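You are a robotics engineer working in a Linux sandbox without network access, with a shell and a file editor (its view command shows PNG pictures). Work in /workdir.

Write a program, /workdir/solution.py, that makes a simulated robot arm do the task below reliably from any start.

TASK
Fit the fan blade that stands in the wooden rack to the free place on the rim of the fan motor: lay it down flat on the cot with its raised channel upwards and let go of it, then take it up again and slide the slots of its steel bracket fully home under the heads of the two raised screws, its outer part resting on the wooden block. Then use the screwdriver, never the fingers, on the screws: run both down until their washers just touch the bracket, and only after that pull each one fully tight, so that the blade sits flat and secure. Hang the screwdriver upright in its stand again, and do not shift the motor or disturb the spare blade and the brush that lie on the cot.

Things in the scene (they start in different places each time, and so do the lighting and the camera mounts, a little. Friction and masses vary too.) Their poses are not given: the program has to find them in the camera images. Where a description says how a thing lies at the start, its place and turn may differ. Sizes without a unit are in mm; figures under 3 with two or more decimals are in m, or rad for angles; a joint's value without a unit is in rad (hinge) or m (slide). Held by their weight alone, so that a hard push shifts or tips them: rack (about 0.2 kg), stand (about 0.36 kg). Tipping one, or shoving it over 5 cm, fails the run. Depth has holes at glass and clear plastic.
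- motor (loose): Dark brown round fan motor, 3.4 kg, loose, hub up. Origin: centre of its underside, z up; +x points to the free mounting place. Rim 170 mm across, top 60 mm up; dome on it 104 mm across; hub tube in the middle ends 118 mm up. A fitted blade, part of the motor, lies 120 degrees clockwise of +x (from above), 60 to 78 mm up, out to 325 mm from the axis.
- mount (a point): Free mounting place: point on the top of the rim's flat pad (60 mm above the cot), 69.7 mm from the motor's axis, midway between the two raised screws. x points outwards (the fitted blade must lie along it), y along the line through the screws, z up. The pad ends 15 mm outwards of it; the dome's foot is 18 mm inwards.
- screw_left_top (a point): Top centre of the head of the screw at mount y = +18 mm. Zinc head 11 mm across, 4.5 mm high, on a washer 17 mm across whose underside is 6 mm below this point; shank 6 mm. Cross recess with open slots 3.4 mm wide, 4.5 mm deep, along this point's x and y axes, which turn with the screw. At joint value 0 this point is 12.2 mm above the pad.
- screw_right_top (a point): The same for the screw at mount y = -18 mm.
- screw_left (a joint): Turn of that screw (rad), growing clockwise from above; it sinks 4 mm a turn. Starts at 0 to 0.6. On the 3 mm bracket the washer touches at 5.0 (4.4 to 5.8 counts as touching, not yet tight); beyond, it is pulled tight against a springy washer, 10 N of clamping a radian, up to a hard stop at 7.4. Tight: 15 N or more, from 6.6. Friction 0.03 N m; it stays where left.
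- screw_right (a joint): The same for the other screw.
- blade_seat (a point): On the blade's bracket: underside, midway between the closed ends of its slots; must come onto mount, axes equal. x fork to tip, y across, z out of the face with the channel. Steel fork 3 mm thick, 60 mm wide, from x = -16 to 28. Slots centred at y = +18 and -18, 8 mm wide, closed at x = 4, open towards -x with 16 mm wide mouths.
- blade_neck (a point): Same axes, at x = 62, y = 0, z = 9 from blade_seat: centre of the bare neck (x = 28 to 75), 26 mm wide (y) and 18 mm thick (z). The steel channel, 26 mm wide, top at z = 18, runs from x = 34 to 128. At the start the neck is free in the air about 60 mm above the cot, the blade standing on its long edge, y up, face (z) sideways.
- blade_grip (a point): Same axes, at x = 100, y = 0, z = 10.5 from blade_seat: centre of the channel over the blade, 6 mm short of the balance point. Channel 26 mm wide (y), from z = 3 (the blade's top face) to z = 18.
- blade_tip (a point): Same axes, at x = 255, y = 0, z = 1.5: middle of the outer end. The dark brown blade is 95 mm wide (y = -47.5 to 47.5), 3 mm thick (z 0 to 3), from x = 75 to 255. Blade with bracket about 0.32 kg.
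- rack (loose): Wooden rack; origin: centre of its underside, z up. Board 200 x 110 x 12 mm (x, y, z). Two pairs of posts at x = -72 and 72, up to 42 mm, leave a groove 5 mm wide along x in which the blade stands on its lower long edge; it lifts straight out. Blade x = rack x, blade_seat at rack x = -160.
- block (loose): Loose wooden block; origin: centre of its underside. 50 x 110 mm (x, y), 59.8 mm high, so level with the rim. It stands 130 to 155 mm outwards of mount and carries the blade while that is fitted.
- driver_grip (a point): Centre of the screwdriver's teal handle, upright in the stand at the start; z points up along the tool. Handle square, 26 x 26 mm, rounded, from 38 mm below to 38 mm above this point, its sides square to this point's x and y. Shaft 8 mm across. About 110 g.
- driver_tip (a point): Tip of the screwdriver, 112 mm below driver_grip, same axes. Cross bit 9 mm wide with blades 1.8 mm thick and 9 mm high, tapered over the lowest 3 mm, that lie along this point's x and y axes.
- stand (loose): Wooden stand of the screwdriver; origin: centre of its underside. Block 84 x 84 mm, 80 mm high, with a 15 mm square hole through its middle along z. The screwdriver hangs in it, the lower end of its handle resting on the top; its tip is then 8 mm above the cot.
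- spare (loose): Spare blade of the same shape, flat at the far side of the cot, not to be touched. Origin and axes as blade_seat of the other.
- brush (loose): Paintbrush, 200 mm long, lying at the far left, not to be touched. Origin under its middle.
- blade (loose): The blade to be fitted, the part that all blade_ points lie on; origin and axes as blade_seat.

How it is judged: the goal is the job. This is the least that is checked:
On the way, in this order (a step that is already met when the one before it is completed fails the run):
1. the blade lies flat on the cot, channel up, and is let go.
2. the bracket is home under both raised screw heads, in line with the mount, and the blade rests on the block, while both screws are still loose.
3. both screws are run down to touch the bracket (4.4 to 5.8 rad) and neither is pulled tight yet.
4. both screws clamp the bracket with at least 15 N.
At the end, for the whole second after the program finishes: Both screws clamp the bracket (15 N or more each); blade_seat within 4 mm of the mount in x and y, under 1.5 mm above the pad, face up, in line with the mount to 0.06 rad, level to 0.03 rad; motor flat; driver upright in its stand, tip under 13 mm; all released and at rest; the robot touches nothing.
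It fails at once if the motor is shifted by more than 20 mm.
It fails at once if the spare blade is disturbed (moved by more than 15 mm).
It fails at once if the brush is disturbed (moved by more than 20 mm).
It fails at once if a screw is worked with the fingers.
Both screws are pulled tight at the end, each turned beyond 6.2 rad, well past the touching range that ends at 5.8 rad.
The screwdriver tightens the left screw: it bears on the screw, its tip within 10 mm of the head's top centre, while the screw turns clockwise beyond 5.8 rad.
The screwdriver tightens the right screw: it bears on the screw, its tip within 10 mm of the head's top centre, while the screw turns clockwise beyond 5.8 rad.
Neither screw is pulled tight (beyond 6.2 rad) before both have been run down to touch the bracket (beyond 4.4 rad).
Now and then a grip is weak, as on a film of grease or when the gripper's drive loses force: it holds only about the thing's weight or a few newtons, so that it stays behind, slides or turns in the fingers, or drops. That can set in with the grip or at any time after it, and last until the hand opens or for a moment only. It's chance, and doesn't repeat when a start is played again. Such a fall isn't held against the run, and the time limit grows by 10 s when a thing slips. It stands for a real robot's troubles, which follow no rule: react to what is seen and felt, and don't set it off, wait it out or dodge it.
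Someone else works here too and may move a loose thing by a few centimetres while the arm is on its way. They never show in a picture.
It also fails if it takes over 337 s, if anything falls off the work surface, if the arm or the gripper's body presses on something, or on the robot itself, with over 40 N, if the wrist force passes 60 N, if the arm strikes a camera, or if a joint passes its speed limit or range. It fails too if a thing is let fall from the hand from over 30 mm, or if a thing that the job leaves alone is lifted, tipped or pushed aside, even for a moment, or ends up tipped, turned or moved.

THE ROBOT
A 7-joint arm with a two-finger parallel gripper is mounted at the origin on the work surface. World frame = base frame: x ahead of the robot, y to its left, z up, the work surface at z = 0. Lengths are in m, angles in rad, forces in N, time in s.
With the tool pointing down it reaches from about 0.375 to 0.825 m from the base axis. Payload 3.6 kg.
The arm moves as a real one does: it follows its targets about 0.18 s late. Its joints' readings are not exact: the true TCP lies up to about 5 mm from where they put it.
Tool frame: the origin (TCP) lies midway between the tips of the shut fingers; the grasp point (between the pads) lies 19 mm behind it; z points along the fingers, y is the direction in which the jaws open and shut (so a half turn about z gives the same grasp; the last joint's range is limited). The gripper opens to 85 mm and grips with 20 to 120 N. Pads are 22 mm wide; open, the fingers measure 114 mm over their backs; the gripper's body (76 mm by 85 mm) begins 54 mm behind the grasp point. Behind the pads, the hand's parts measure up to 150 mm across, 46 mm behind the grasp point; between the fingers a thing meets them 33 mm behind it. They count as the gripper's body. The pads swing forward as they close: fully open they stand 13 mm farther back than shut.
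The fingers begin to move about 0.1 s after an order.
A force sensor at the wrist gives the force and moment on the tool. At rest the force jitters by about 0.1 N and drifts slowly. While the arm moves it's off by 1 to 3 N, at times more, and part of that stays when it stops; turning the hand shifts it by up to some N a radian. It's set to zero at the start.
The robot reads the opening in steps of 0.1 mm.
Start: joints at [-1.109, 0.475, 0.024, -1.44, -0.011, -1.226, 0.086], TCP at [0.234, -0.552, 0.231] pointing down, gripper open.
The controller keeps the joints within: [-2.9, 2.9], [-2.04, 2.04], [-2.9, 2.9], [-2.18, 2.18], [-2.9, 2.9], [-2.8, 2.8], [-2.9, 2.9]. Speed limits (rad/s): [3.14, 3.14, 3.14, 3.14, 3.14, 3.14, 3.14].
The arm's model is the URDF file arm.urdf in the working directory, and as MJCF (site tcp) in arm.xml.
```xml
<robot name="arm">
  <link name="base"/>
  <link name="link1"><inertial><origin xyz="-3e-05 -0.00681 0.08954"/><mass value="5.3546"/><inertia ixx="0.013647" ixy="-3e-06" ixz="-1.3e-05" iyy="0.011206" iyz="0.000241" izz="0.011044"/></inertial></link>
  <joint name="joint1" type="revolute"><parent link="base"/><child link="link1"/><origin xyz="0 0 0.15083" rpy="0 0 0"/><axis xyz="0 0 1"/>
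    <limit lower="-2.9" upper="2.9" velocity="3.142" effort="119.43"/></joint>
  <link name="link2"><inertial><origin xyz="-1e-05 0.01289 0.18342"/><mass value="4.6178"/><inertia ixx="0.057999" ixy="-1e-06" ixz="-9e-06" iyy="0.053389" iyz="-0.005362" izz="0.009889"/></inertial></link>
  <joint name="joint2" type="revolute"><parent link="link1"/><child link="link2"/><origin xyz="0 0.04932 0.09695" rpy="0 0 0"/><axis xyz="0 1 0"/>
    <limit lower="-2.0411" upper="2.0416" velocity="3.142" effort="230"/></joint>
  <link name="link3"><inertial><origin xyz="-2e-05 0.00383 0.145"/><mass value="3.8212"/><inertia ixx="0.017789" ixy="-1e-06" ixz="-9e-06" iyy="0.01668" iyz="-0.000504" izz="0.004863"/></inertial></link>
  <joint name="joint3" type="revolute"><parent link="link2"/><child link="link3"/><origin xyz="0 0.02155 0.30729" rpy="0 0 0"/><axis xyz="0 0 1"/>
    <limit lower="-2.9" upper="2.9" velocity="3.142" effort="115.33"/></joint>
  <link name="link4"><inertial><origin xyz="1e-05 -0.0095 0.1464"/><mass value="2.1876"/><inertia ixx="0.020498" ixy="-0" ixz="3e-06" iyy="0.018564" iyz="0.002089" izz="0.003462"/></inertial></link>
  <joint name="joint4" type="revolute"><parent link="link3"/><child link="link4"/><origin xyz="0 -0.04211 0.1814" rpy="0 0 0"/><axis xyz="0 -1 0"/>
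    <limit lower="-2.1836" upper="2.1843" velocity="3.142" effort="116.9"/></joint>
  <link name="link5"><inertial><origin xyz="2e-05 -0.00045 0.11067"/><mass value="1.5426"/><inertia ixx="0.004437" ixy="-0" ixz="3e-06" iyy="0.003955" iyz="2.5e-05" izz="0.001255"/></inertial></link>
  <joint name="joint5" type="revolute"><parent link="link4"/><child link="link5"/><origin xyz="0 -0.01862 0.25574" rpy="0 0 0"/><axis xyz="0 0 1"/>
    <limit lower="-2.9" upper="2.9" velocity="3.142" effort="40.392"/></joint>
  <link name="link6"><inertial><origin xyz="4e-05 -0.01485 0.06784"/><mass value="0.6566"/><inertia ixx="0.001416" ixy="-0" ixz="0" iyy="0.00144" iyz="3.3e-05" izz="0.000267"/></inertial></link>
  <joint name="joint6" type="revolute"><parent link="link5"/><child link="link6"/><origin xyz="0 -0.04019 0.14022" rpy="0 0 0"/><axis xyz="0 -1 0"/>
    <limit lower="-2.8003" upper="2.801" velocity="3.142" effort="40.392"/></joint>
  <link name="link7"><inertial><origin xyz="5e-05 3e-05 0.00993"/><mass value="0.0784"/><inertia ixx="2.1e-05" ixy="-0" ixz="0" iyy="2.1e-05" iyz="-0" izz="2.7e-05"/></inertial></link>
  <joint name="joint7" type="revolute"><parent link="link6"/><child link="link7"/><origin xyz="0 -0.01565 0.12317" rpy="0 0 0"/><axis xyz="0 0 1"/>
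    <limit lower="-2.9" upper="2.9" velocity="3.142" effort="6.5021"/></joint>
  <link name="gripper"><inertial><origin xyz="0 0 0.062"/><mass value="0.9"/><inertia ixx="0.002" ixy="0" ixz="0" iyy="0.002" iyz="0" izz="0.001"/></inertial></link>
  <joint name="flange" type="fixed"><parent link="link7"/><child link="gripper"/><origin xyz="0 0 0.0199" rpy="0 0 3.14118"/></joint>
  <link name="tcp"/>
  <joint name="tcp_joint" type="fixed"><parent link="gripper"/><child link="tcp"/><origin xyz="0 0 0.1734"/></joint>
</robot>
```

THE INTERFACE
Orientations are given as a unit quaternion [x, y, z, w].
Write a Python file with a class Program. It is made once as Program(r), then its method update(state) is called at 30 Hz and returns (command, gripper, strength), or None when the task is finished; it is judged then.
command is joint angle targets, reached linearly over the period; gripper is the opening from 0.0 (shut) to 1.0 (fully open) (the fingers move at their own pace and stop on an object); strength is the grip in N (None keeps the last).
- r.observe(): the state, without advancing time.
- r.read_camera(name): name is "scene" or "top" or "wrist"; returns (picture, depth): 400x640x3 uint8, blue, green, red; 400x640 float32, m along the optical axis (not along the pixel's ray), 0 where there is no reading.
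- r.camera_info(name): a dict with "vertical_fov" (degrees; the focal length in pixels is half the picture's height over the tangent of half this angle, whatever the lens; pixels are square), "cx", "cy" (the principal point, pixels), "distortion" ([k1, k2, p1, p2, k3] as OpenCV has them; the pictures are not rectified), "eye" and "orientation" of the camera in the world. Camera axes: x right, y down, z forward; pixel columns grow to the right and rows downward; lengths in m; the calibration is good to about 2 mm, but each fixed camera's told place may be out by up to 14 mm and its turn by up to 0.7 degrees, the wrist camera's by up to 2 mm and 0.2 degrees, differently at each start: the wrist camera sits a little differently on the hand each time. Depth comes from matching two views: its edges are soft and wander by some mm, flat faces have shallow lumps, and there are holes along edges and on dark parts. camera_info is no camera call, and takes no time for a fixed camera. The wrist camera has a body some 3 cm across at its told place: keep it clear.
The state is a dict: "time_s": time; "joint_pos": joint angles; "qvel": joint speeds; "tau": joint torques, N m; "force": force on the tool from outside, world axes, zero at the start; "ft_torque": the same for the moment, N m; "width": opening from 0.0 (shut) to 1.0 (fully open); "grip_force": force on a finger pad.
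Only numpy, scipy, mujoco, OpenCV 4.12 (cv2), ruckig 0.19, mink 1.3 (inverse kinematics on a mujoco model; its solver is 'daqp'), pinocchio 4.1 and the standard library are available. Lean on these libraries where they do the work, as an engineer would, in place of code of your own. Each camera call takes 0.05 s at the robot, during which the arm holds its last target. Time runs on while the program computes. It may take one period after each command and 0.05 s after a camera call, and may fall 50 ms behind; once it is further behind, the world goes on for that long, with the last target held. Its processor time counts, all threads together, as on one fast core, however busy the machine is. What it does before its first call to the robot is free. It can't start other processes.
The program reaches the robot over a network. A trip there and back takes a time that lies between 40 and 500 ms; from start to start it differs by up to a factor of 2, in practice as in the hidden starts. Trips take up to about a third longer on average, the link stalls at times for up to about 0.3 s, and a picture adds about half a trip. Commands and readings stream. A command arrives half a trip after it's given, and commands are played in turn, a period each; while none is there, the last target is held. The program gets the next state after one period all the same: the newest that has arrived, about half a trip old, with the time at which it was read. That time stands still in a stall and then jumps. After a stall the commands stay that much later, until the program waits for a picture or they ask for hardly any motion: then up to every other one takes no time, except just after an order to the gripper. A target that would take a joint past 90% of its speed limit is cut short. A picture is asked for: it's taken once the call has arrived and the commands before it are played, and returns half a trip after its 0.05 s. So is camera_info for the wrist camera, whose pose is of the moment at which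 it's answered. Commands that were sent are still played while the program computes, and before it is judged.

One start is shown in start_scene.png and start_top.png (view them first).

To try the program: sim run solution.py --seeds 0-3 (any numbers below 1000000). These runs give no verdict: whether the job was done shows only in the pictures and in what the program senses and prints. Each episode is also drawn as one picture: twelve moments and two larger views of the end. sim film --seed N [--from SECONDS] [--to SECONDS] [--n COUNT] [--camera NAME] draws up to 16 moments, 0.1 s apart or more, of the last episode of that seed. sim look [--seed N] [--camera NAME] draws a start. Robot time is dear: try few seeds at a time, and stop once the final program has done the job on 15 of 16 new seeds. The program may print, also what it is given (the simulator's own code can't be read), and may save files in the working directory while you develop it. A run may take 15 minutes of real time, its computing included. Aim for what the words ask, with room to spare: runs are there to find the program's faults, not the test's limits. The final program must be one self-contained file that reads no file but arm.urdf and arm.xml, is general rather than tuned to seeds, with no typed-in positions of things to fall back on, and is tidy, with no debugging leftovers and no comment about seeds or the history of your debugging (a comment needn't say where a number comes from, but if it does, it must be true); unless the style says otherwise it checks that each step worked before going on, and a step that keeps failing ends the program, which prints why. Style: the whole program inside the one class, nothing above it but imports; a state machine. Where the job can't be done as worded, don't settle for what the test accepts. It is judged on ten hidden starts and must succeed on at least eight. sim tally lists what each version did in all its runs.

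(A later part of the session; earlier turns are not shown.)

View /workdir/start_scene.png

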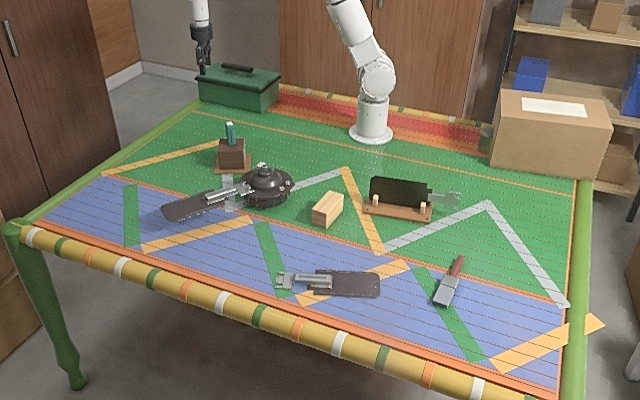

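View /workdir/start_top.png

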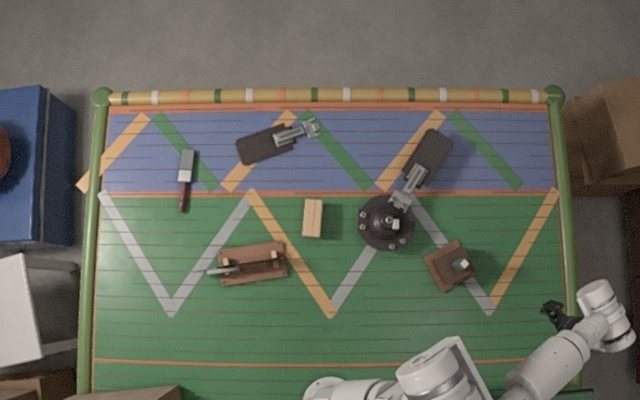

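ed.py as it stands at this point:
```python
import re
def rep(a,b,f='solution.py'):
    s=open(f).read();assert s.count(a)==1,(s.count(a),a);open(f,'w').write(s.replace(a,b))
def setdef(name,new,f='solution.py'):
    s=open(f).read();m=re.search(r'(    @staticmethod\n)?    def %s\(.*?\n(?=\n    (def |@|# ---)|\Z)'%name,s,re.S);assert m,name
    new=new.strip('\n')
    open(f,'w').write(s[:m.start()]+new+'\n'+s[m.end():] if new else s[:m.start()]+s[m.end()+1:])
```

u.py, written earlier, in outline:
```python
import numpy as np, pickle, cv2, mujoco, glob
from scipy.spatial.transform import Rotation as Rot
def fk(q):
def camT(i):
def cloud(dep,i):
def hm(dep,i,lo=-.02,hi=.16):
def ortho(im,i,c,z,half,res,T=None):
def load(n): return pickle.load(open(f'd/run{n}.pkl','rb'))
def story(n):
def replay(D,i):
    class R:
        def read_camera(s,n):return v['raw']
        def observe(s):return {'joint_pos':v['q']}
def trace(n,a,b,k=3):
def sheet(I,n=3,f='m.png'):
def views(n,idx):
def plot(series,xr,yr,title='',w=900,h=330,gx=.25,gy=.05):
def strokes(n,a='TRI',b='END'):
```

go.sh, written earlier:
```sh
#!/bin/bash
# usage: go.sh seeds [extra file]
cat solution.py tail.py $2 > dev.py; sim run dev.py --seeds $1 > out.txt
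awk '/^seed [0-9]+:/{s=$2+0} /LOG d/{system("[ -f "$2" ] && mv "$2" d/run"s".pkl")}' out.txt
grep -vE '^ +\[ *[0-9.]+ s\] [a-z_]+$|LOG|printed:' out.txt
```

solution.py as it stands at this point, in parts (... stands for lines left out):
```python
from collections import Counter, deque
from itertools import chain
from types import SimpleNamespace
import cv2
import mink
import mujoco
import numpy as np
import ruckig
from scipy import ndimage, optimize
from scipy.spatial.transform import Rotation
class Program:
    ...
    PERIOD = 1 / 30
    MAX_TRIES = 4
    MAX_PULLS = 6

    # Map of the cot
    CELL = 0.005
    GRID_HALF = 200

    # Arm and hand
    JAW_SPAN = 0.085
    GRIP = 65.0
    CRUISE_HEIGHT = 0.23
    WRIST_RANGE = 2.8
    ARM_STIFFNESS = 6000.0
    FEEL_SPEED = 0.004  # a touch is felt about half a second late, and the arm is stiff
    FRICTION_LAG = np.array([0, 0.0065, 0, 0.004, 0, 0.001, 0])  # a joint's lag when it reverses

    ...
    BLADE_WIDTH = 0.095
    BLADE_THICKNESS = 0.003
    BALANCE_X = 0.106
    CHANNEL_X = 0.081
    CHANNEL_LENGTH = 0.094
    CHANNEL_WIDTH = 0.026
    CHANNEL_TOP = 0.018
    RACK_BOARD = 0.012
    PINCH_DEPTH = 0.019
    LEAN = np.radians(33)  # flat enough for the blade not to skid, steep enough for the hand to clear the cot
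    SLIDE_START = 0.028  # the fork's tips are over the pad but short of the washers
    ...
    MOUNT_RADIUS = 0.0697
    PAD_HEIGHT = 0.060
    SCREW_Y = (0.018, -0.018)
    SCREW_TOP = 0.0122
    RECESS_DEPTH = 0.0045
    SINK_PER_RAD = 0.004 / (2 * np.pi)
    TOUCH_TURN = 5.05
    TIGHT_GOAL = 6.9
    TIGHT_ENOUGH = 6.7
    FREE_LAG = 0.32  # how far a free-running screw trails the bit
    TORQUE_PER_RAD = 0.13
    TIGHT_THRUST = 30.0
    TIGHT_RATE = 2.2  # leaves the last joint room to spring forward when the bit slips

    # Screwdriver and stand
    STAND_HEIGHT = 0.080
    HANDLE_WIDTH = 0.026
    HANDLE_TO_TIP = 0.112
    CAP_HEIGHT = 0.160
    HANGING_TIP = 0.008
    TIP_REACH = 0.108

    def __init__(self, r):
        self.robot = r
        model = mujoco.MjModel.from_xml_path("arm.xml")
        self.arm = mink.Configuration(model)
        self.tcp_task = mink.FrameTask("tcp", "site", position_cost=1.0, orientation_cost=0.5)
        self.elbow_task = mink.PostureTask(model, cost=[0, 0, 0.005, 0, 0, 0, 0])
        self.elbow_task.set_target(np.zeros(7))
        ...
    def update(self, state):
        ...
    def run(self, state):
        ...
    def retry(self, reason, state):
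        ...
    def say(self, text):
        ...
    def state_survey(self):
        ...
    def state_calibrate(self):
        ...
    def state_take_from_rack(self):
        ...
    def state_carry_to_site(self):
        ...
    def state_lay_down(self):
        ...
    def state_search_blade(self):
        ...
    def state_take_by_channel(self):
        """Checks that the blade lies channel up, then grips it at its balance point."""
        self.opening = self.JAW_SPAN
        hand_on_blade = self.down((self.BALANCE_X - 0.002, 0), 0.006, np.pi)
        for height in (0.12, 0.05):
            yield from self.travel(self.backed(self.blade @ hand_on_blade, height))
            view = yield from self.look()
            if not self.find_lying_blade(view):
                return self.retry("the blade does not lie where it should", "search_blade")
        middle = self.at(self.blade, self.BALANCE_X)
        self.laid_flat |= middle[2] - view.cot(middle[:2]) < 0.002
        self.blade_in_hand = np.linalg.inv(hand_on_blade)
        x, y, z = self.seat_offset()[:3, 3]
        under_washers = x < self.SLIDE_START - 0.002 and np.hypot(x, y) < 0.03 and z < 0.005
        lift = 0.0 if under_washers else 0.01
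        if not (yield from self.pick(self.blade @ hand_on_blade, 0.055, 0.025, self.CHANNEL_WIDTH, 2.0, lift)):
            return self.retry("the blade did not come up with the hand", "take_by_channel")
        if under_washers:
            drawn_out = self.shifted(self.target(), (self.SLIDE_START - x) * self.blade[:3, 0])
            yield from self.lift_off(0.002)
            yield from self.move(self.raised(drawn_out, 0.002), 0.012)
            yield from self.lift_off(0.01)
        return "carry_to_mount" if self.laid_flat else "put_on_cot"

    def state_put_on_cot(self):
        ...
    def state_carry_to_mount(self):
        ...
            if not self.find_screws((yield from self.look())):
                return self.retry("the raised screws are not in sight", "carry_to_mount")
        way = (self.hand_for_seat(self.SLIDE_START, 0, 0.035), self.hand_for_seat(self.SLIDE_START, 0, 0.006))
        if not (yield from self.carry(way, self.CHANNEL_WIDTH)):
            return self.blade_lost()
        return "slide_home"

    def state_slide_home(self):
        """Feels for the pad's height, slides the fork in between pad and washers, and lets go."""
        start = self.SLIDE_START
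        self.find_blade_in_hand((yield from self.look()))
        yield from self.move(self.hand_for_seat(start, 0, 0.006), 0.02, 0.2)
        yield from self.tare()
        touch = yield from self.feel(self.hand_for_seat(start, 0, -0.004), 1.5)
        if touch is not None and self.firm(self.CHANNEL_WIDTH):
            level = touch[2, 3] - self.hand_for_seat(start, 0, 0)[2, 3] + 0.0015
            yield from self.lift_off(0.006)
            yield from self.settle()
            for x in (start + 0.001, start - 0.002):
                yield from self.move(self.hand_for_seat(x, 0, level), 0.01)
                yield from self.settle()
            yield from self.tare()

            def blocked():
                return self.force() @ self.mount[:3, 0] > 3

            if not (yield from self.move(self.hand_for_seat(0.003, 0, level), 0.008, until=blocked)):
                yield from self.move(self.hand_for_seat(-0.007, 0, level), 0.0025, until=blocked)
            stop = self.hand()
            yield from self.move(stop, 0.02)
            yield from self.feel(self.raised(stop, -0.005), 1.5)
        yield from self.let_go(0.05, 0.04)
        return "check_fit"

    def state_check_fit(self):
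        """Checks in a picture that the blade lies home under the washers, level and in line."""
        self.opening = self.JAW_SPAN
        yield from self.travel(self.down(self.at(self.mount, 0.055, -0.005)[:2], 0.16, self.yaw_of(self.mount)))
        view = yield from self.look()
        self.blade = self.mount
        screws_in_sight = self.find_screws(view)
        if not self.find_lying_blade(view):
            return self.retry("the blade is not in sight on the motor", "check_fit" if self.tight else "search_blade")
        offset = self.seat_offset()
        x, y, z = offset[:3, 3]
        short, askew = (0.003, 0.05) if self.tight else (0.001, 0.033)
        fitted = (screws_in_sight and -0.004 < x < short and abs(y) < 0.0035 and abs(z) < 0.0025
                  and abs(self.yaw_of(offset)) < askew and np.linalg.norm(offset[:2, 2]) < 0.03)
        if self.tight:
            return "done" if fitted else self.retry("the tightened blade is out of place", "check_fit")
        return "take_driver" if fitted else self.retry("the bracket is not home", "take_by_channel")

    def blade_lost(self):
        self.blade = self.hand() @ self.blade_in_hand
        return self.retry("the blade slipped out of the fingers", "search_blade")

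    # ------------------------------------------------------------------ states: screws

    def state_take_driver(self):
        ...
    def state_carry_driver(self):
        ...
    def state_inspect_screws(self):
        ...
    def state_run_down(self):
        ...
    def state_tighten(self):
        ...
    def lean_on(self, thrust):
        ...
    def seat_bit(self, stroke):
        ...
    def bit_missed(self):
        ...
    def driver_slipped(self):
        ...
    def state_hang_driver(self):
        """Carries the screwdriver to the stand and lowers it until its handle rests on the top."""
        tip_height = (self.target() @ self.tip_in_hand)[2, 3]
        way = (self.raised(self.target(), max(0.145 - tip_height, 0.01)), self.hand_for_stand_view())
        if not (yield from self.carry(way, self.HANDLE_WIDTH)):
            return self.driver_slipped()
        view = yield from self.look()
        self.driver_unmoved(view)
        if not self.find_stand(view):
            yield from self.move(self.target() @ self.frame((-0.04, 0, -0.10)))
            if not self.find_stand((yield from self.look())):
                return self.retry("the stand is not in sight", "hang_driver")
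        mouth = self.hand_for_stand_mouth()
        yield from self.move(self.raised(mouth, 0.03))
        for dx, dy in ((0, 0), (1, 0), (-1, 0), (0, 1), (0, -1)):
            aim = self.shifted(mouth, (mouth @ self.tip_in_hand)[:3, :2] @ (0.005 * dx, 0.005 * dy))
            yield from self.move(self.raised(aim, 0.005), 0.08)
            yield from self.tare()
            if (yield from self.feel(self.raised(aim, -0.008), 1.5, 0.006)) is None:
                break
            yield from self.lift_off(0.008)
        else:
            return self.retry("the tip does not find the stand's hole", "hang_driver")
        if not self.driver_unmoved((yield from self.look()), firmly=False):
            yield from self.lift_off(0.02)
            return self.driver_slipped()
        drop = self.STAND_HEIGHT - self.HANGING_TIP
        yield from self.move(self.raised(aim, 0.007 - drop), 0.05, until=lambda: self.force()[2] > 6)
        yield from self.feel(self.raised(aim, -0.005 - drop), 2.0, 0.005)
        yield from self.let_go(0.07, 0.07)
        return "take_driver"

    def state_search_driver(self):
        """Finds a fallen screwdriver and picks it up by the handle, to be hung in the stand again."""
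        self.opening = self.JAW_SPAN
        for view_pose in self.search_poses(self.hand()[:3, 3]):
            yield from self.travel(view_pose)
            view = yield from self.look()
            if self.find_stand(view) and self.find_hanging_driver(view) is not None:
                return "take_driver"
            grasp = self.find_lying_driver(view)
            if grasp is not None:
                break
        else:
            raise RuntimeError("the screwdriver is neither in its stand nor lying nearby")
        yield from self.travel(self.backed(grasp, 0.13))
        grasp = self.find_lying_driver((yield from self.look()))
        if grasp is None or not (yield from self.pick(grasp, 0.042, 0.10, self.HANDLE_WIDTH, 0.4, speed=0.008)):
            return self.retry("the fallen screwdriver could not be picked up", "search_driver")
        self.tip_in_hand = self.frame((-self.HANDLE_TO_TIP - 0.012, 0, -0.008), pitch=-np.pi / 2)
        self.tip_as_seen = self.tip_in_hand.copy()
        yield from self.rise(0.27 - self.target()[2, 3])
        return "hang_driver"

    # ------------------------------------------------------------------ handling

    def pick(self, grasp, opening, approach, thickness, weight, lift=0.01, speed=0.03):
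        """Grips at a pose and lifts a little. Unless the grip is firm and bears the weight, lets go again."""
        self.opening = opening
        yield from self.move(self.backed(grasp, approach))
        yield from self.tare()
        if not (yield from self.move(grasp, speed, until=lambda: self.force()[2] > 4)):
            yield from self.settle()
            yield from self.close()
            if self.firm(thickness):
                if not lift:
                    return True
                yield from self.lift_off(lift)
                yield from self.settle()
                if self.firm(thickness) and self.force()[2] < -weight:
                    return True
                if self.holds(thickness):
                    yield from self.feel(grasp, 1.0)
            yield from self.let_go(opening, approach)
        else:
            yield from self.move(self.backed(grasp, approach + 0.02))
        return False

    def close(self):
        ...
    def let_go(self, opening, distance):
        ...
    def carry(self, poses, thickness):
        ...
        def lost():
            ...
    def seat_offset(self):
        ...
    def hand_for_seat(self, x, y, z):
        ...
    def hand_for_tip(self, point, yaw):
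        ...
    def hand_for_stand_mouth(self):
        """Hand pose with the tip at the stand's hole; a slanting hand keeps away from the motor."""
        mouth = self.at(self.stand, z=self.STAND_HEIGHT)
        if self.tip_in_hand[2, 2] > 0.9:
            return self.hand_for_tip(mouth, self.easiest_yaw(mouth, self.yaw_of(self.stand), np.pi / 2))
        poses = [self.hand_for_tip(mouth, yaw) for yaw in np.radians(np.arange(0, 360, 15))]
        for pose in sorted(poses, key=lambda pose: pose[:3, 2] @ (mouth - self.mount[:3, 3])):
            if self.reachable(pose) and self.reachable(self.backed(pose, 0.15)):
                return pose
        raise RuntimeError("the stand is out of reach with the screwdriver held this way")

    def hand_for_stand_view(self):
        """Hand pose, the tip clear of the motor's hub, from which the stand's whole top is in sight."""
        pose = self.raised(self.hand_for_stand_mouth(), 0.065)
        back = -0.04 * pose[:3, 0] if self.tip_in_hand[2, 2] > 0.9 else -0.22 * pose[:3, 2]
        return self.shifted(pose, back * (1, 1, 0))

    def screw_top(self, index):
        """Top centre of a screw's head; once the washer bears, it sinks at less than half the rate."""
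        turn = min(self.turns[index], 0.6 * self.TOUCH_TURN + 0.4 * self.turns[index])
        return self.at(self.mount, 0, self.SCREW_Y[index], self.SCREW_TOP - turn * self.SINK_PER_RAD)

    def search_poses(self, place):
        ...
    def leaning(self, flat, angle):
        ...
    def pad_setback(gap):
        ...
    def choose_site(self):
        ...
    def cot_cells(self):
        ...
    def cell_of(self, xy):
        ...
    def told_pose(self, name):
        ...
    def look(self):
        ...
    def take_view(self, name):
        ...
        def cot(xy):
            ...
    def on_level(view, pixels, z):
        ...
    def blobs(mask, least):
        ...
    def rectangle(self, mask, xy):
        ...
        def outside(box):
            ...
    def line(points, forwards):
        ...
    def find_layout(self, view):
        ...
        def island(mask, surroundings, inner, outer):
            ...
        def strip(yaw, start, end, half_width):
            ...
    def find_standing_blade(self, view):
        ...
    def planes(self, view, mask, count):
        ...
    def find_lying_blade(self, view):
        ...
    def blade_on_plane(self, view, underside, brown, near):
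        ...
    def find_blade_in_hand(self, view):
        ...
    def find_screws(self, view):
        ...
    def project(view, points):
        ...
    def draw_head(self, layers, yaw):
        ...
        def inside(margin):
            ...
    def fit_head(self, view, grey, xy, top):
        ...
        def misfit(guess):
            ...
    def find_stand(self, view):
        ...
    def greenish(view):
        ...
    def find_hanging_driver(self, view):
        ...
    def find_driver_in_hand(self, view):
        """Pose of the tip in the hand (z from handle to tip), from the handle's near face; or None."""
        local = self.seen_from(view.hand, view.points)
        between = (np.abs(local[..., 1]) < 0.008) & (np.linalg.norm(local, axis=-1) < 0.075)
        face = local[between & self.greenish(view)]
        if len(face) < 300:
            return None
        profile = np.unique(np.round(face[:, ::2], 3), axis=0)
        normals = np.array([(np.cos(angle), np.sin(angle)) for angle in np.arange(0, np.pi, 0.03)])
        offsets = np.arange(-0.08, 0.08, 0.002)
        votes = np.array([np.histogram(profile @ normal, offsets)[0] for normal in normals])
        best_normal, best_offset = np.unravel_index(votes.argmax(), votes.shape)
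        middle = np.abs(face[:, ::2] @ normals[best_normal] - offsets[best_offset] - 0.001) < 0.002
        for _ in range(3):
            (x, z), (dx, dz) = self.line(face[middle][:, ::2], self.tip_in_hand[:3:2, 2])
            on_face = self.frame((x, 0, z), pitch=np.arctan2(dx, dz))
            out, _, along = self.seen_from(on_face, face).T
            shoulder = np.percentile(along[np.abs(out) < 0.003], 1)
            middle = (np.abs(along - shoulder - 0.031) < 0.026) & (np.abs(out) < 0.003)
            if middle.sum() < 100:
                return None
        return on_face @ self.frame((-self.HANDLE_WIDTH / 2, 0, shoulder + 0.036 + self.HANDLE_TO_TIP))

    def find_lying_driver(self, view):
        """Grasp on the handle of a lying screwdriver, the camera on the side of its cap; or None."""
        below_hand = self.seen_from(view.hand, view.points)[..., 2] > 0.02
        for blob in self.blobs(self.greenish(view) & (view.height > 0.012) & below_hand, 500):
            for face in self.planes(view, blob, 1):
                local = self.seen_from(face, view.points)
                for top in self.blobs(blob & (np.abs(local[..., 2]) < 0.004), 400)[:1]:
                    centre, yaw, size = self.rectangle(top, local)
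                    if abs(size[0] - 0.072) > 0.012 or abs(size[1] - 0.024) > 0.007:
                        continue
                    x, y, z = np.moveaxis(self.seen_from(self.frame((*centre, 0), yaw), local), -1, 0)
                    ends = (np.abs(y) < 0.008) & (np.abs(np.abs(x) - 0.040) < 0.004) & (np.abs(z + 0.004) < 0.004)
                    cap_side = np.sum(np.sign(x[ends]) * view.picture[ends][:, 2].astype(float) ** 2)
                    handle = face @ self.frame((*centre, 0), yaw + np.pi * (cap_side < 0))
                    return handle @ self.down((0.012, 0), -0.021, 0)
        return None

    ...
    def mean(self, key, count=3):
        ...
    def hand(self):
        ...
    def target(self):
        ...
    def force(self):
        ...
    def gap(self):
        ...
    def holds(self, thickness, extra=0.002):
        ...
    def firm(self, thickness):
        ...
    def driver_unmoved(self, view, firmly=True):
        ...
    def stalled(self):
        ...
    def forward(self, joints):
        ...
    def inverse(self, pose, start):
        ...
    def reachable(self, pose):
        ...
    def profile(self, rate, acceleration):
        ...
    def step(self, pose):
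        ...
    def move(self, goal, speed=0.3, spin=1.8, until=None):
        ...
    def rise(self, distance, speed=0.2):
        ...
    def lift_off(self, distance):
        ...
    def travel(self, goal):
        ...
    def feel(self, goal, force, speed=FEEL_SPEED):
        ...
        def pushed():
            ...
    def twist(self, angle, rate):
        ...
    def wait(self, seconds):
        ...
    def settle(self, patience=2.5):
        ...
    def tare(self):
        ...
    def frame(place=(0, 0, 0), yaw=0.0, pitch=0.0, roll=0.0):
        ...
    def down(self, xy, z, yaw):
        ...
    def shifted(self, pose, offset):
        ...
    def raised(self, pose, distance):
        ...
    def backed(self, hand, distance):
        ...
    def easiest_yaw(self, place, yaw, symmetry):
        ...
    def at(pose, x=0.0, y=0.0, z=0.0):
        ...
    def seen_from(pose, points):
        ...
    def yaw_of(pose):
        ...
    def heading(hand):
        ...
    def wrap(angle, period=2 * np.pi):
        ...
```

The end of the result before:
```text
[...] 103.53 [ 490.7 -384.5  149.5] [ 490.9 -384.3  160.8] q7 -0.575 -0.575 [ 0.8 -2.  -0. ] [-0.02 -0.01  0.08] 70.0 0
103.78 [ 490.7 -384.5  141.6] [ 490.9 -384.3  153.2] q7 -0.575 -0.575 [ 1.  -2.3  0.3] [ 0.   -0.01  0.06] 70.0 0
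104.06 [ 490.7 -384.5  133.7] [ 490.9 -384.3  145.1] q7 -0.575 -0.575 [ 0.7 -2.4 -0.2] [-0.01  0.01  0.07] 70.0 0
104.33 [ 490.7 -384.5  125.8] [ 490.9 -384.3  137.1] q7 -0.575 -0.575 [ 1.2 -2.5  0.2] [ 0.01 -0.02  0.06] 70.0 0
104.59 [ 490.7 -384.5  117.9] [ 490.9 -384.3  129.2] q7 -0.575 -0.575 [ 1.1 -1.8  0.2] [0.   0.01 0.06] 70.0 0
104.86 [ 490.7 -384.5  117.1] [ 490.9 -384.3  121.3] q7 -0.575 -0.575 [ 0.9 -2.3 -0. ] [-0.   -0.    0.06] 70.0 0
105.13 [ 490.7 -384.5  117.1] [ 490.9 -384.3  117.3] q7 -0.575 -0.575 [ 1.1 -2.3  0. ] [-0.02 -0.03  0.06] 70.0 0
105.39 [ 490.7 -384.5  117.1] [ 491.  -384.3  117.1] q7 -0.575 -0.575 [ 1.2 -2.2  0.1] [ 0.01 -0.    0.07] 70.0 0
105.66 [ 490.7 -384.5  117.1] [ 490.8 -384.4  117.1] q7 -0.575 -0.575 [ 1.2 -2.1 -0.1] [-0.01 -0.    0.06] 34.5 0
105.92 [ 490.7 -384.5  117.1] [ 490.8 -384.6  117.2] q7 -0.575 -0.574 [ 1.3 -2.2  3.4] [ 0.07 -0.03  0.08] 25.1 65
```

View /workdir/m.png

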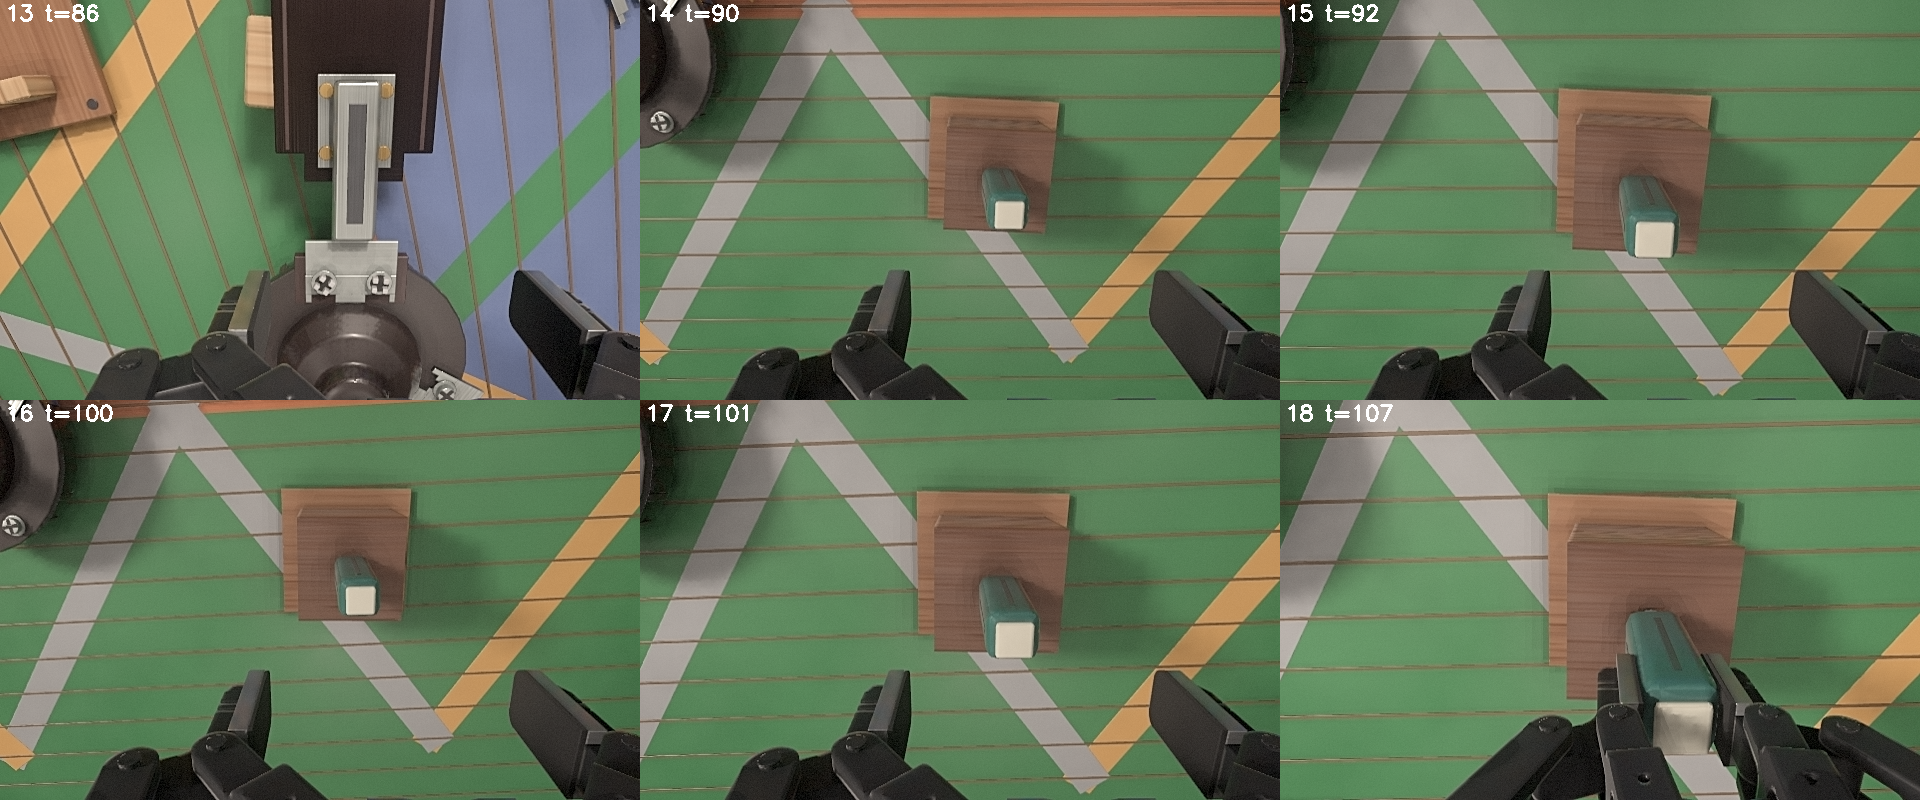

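```bash
cd /workdir; python3 - <<'E'
from ed import *
setdef('state_slide_home','''
    def state_slide_home(self):
        """Feels for the pad's height, slides the fork in between pad and washers, and lets go."""
        def blocked():
            return self.force() @ self.mount[:3, 0] > 3 or not self.firm(self.CHANNEL_WIDTH)

        start = self.SLIDE_START
        self.find_blade_in_hand((yield from self.look()))
        yield from self.move(self.hand_for_seat(start, 0, 0.006), 0.02, 0.2)
        yield from self.tare()
        touch = yield from self.feel(self.hand_for_seat(start, 0, -0.004), 1.5)
        if touch is not None and self.firm(self.CHANNEL_WIDTH):
            level = touch[2, 3] - self.hand_for_seat(start, 0, 0)[2, 3] + 0.0015
            yield from self.lift_off(0.012)
            yield from self.settle()
            yield from self.move(self.hand_for_seat(start + 0.001, 0, level), 0.015)
            yield from self.settle()
            yield from self.move(self.hand_for_seat(start - 0.001, 0, level), 0.01)  # takes up the joints' friction
            yield from self.tare()
            if abs(self.hand()[2, 3] - self.target()[2, 3]) > 0.001:
                yield from self.lift_off(0.012)
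                return self.retry("the fork did not come to the sliding height", "slide_home")
            if not (yield from self.move(self.hand_for_seat(0.003, 0, level), 0.008, until=blocked)):
                yield from self.move(self.hand_for_seat(-0.007, 0, level), 0.0025, until=blocked)
            stop = self.hand()
            yield from self.move(stop, 0.02)
            yield from self.feel(self.raised(stop, -0.003), 1.5)
        if not self.holds(self.CHANNEL_WIDTH):
            yield from self.lift_off(0.03)
        yield from self.let_go(0.05, 0.04)
        return "check_fit"

    def state_push_home(self):
        """Pushes a blade that lies in line but short of home, with the fingers behind its channel."""
        hand_on_blade = self.down((self.CHANNEL_X + self.CHANNEL_LENGTH / 2 + self.PAD_WIDTH / 2, 0), 0.008, np.pi)
        behind = self.blade @ self.frame((0.006, 0, 0)) @ hand_on_blade
        self.opening = 0.008
        yield from self.move(self.raised(behind, 0.03))
        yield from self.move(behind, 0.03)
        yield from self.tare()
        yield from self.move(self.mount @ self.frame((-0.007, 0, 0)) @ hand_on_blade, self.FEEL_SPEED,
                             until=lambda: self.force() @ self.mount[:3, 0] > 5)
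        yield from self.move(self.shifted(self.target(), 0.012 * self.mount[:3, 0]), 0.03)
        yield from self.rise(0.04)
        return "check_fit"
''')
rep("    GRIP = 65.0","    PAD_WIDTH = 0.022\n    GRIP = 65.0")
rep('''        fitted = (screws_in_sight and -0.004 < x < short and abs(y) < 0.0035 and abs(z) < 0.0025
                  and abs(self.yaw_of(offset)) < askew and np.linalg.norm(offset[:2, 2]) < 0.03)
        if self.tight:
            return "done" if fitted else self.retry("the tightened blade is out of place", "check_fit")
        return "take_driver" if fitted else self.retry("the bracket is not home", "take_by_channel")
''','''        in_line = (screws_in_sight and -0.004 < x < self.SLIDE_START + 0.002 and abs(y) < 0.0035 and abs(z) < 0.0025
                   and abs(self.yaw_of(offset)) < askew and np.linalg.norm(offset[:2, 2]) < 0.03)
        if in_line and x < short:
            return "done" if self.tight else "take_driver"
        if self.tight:
            return self.retry("the tightened blade is out of place", "check_fit")
        reason = "the bracket is not home"
        return self.retry(reason, "push_home" if in_line and self.tries[reason] != 1 else "take_by_channel")
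''')
rep("            yield from self.lift_off(0.002)\n","");rep("self.lift_off(0.01)","self.lift_off(0.012)");rep("self.lift_off(0.008)","self.lift_off(0.012)")
rep("else 0.01\n","else 0.012\n");rep("lift=0.01,","lift=0.012,")
setdef('hand_for_stand_view','''
    def hand_for_stand_view(self):
        """Hand pose, the tip clear of the motor's hub, from which the stand's whole top is in sight."""
        yaw = self.easiest_yaw(self.stand[:2, 3], self.yaw_of(self.stand), np.pi / 2)
        height = self.TIP_CRUISE + np.linalg.norm(self.tip_in_hand[:3, 3])
        return self.down(self.stand[:2, 3], height, yaw) @ self.frame((-0.04, 0, 0))
''')
rep("max(0.145 - tip","max(self.TIP_CRUISE - tip");rep("    TIP_REACH = 0.108\n","    TIP_REACH = 0.108\n    TIP_CRUISE = 0.145\n")
rep("self.frame((-0.04, 0, -0.10))","self.frame((-0.03, 0.05, -0.08))")
rep("self.backed(pose, 0.15)","self.backed(pose, 0.07)")
rep("self.move(self.raised(mouth, 0.03))","self.move(self.raised(mouth, 0.05))")
rep("""        return on_face @ self.frame((-self.HANDLE_WIDTH / 2, 0,""","""        inwards = -np.sign(self.seen_from(on_face, self.camera_in_hand[:3, 3])[0])
        return on_face @ self.frame((inwards * self.HANDLE_WIDTH / 2, 0,""")
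rep("""                    ends = (np.abs(y) < 0.008) & (np.abs(np.abs(x) - 0.040) < 0.004) & (np.abs(z + 0.004) < 0.004)
                    cap_side = np.sum(np.sign(x[ends]) * view.picture[ends][:, 2].astype(float) ** 2)
                    handle = face @ self.frame((*centre, 0), yaw + np.pi * (cap_side < 0))
                    return handle @ self.down((0.012, 0), -0.021, 0)
""","""                    beyond = (np.abs(np.abs(x) - 0.075) < 0.028) & (np.abs(z + 0.012) < 0.008) & (np.abs(y) < 0.014)
                    shaft_side = np.sum(np.sign(x[beyond]) * np.sign(0.007 - np.abs(y[beyond])))
                    return face @ self.down(centre, -0.021, yaw + np.pi * (shaft_side > 0))
""")
rep("-self.HANDLE_TO_TIP - 0.012,","-self.HANDLE_TO_TIP,")
rep("""        grasp = self.find_lying_driver((yield from self.look()))
        if grasp is None or not (yield""","""        closer = self.find_lying_driver((yield from self.look()))
        grasp = grasp if closer is None else closer
        if not (yield""")
rep("0.042, 0.10,","0.042, 0.085,")
E
python3 -c "
from u import *
for n in (13,14):
  for i in (-10,-9):
    p,v=replay(load(n),i);g=p.find_lying_driver(v);print(g[:3,3],g[:3,0])"
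cp inj.py x2.py; echo "PLAN=[('carry_to_site',1.3,'open',15,30),('slide_home',10,'weak'),('run_down',7.5,'weak')]" >> x2.py; ./go.sh 12 x2.py
cp inj.py x2.py; echo "PLAN=[('carry_to_mount',2.3,'open',15,45),('carry_driver',1.45,'open',15,45)]" >> x2.py; ./go.sh 13-14 x2.py
```

```text
[ 0.5958 -0.2146  0.0071] [0.2861 0.9582 0.0025]
[ 0.5981 -0.2134  0.0058] [0.292  0.9564 0.0058]
[ 0.5298 -0.2644  0.0031] [0.2657 0.964  0.0067]
[ 0.529  -0.2682  0.0032] [0.2531 0.9673 0.0158]
seed 12: stopped at 280.19 s: the program stopped with an error, or used up its computing time (280.19 s, 4.56 s of it while the program computed)
  peaks (forces smoothed over 0.04 s; joint_speed as a share of its limit): {'wrist_N': 31.37, 'joint_speed': 0.8}
    Traceback (most recent call last):
      File "/workdir/dev.py", line 1357, in update
        o=super().update(st)
      File "/workdir/dev.py", line 1334, in update
        pickle.dump(dict(L=s.L,V=s.V,S=s.S,lenses={k:{a:b for a,b in v.items() if a!='rays'} for k,v in s.lenses.items()}),open(n,'wb'))
        ~~~~~~~~~~~^^^^^^^^^^^^^^^^^^^^^^^^^^^^^^^^^^^^^^^^^^^^^^^^^^^^^^^^^^^^^^^^^^^^^^^^^^^^^^^^^^^^^^^^^^^^^^^^^^^^^^^^^^^^^^^^^^^^^
    OSError: [Errno 27] File too large
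    [ 24.1 s] INJECT ['open', 15, 30]
    [ 24.5 s] the blade slipped out of the fingers
    [ 74.6 s] INJECT ['weak']
    [ 80.3 s]   seat [ 6.8501 -0.046  -0.0743] -0.010 motor [562.6427 -70.4952]
    [ 80.3 s] the bracket is not home
    [ 93.9 s]   seat [-0.7075  0.5466 -0.0661] -0.000 motor [562.4061 -70.4202]
    [111.1 s] the screwdriver slipped in the fingers
    [146.2 s] screws at 0.25 and 0.13 rad
    [154.3 s] INJECT ['weak']
    [156.1 s] the screw did not follow the bit
    [157.6 s] the screwdriver slipped in the fingers
    [192.1 s] screws at 2.02 and 0.13 rad
    [205.8 s] screws at 5.03 and 0.14 rad
    [219.7 s] screws at 5.04 and 3.80 rad
    [231.6 s] screws at 5.04 and 5.04 rad
    [245.6 s] screws at 6.75 and 5.03 rad
    [259.7 s] screws at 6.77 and 6.83 rad
    [279.7 s]   seat [-1.3551  0.929  -0.1013] -0.008 motor [562.6074 -70.0481]
    [279.7 s] done: blade fitted, screws at 6.76 and 6.83 rad, screwdriver in its stand
seed 12 drawn, picture: /workdir/pics/film_29_12.png
1 run
seed 13: stopped at 281.07 s: the program stopped with an error, or used up its computing time (281.07 s, 4.35 s of it while the program computed)
  peaks (forces smoothed over 0.04 s; joint_speed as a share of its limit): {'wrist_N': 31.92, 'joint_speed': 0.86}
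    Traceback (most recent call last):
      File "/workdir/dev.py", line 1357, in update
        o=super().update(st)
      File "/workdir/dev.py", line 1334, in update
        pickle.dump(dict(L=s.L,V=s.V,S=s.S,lenses={k:{a:b for a,b in v.items() if a!='rays'} for k,v in s.lenses.items()}),open(n,'wb'))
        ~~~~~~~~~~~^^^^^^^^^^^^^^^^^^^^^^^^^^^^^^^^^^^^^^^^^^^^^^^^^^^^^^^^^^^^^^^^^^^^^^^^^^^^^^^^^^^^^^^^^^^^^^^^^^^^^^^^^^^^^^^^^^^^^
    OSError: [Errno 27] File too large
    [ 44.2 s] the blade did not come up with the hand
    [ 54.7 s] INJECT ['open', 15, 45]
    [ 55.2 s] the blade slipped out of the fingers
    [ 94.7 s]   seat [-1.5246  0.3371  0.0033] -0.007 motor [599.0983 -77.1358]
    [108.4 s] INJECT ['open', 15, 45]
    [108.8 s] the screwdriver fell
    [161.5 s] the screwdriver did not come up with the hand
    [180.9 s] screws at 0.58 and 0.07 rad
    [195.7 s] screws at 5.04 and 0.08 rad
    [209.3 s] screws at 5.05 and 3.76 rad
    [220.9 s] screws at 5.05 and 5.05 rad
    [234.8 s] screws at 6.69 and 5.04 rad
    [247.5 s] screws at 6.81 and 5.04 rad
    [261.3 s] screws at 6.81 and 6.78 rad
    [280.6 s]   seat [-1.8578 -0.2052 -0.0718] 0.004 motor [599.6708 -75.1797]
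    [280.6 s] done: blade fitted, screws at 6.81 and 6.78 rad, screwdriver in its stand
seed 14: stopped at 268.07 s: the program stopped with an error, or used up its computing time (268.07 s, 4.47 s of it while the program computed)
  peaks (forces smoothed over 0.04 s; joint_speed as a share of its limit): {'wrist_N': 32.86, 'joint_speed': 0.8}
    Traceback (most recent call last):
      File "/workdir/dev.py", line 1357, in update
        o=super().update(st)
      File "/workdir/dev.py", line 1334, in update
        pickle.dump(dict(L=s.L,V=s.V,S=s.S,lenses={k:{a:b for a,b in v.items() if a!='rays'} for k,v in s.lenses.items()}),open(n,'wb'))
        ~~~~~~~~~~~^^^^^^^^^^^^^^^^^^^^^^^^^^^^^^^^^^^^^^^^^^^^^^^^^^^^^^^^^^^^^^^^^^^^^^^^^^^^^^^^^^^^^^^^^^^^^^^^^^^^^^^^^^^^^^^^^^^^^
    OSError: [Errno 27] File too large
    [ 46.1 s] INJECT ['open', 15, 45]
    [ 46.5 s] the blade slipped out of the fingers
    [ 83.8 s]   seat [-0.9243 -0.2684  0.0709] -0.012 motor [ 563.5446 -149.2417]
    [ 97.6 s] INJECT ['open', 15, 45]
    [ 98.0 s] the screwdriver fell
    [157.3 s] screws at 0.10 and 0.02 rad
    [171.3 s] screws at 4.11 and 0.02 rad
    [182.7 s] screws at 5.04 and 0.01 rad
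    [196.9 s] screws at 5.04 and 4.13 rad
    [208.4 s] screws at 5.04 and 5.04 rad
    [222.2 s] screws at 6.66 and 5.04 rad
    [234.6 s] screws at 6.79 and 5.03 rad
    [248.2 s] screws at 6.79 and 6.74 rad
    [267.7 s]   seat [-0.9947  0.0778  0.0168] -0.016 motor [ 563.4751 -148.7338]
    [267.7 s] done: blade fitted, screws at 6.78 and 6.73 rad, screwdriver in its stand
seed 13 drawn, picture: /workdir/pics/film_31_13.png
seed 14 drawn, picture: /workdir/pics/film_31_14.png
2 run
```

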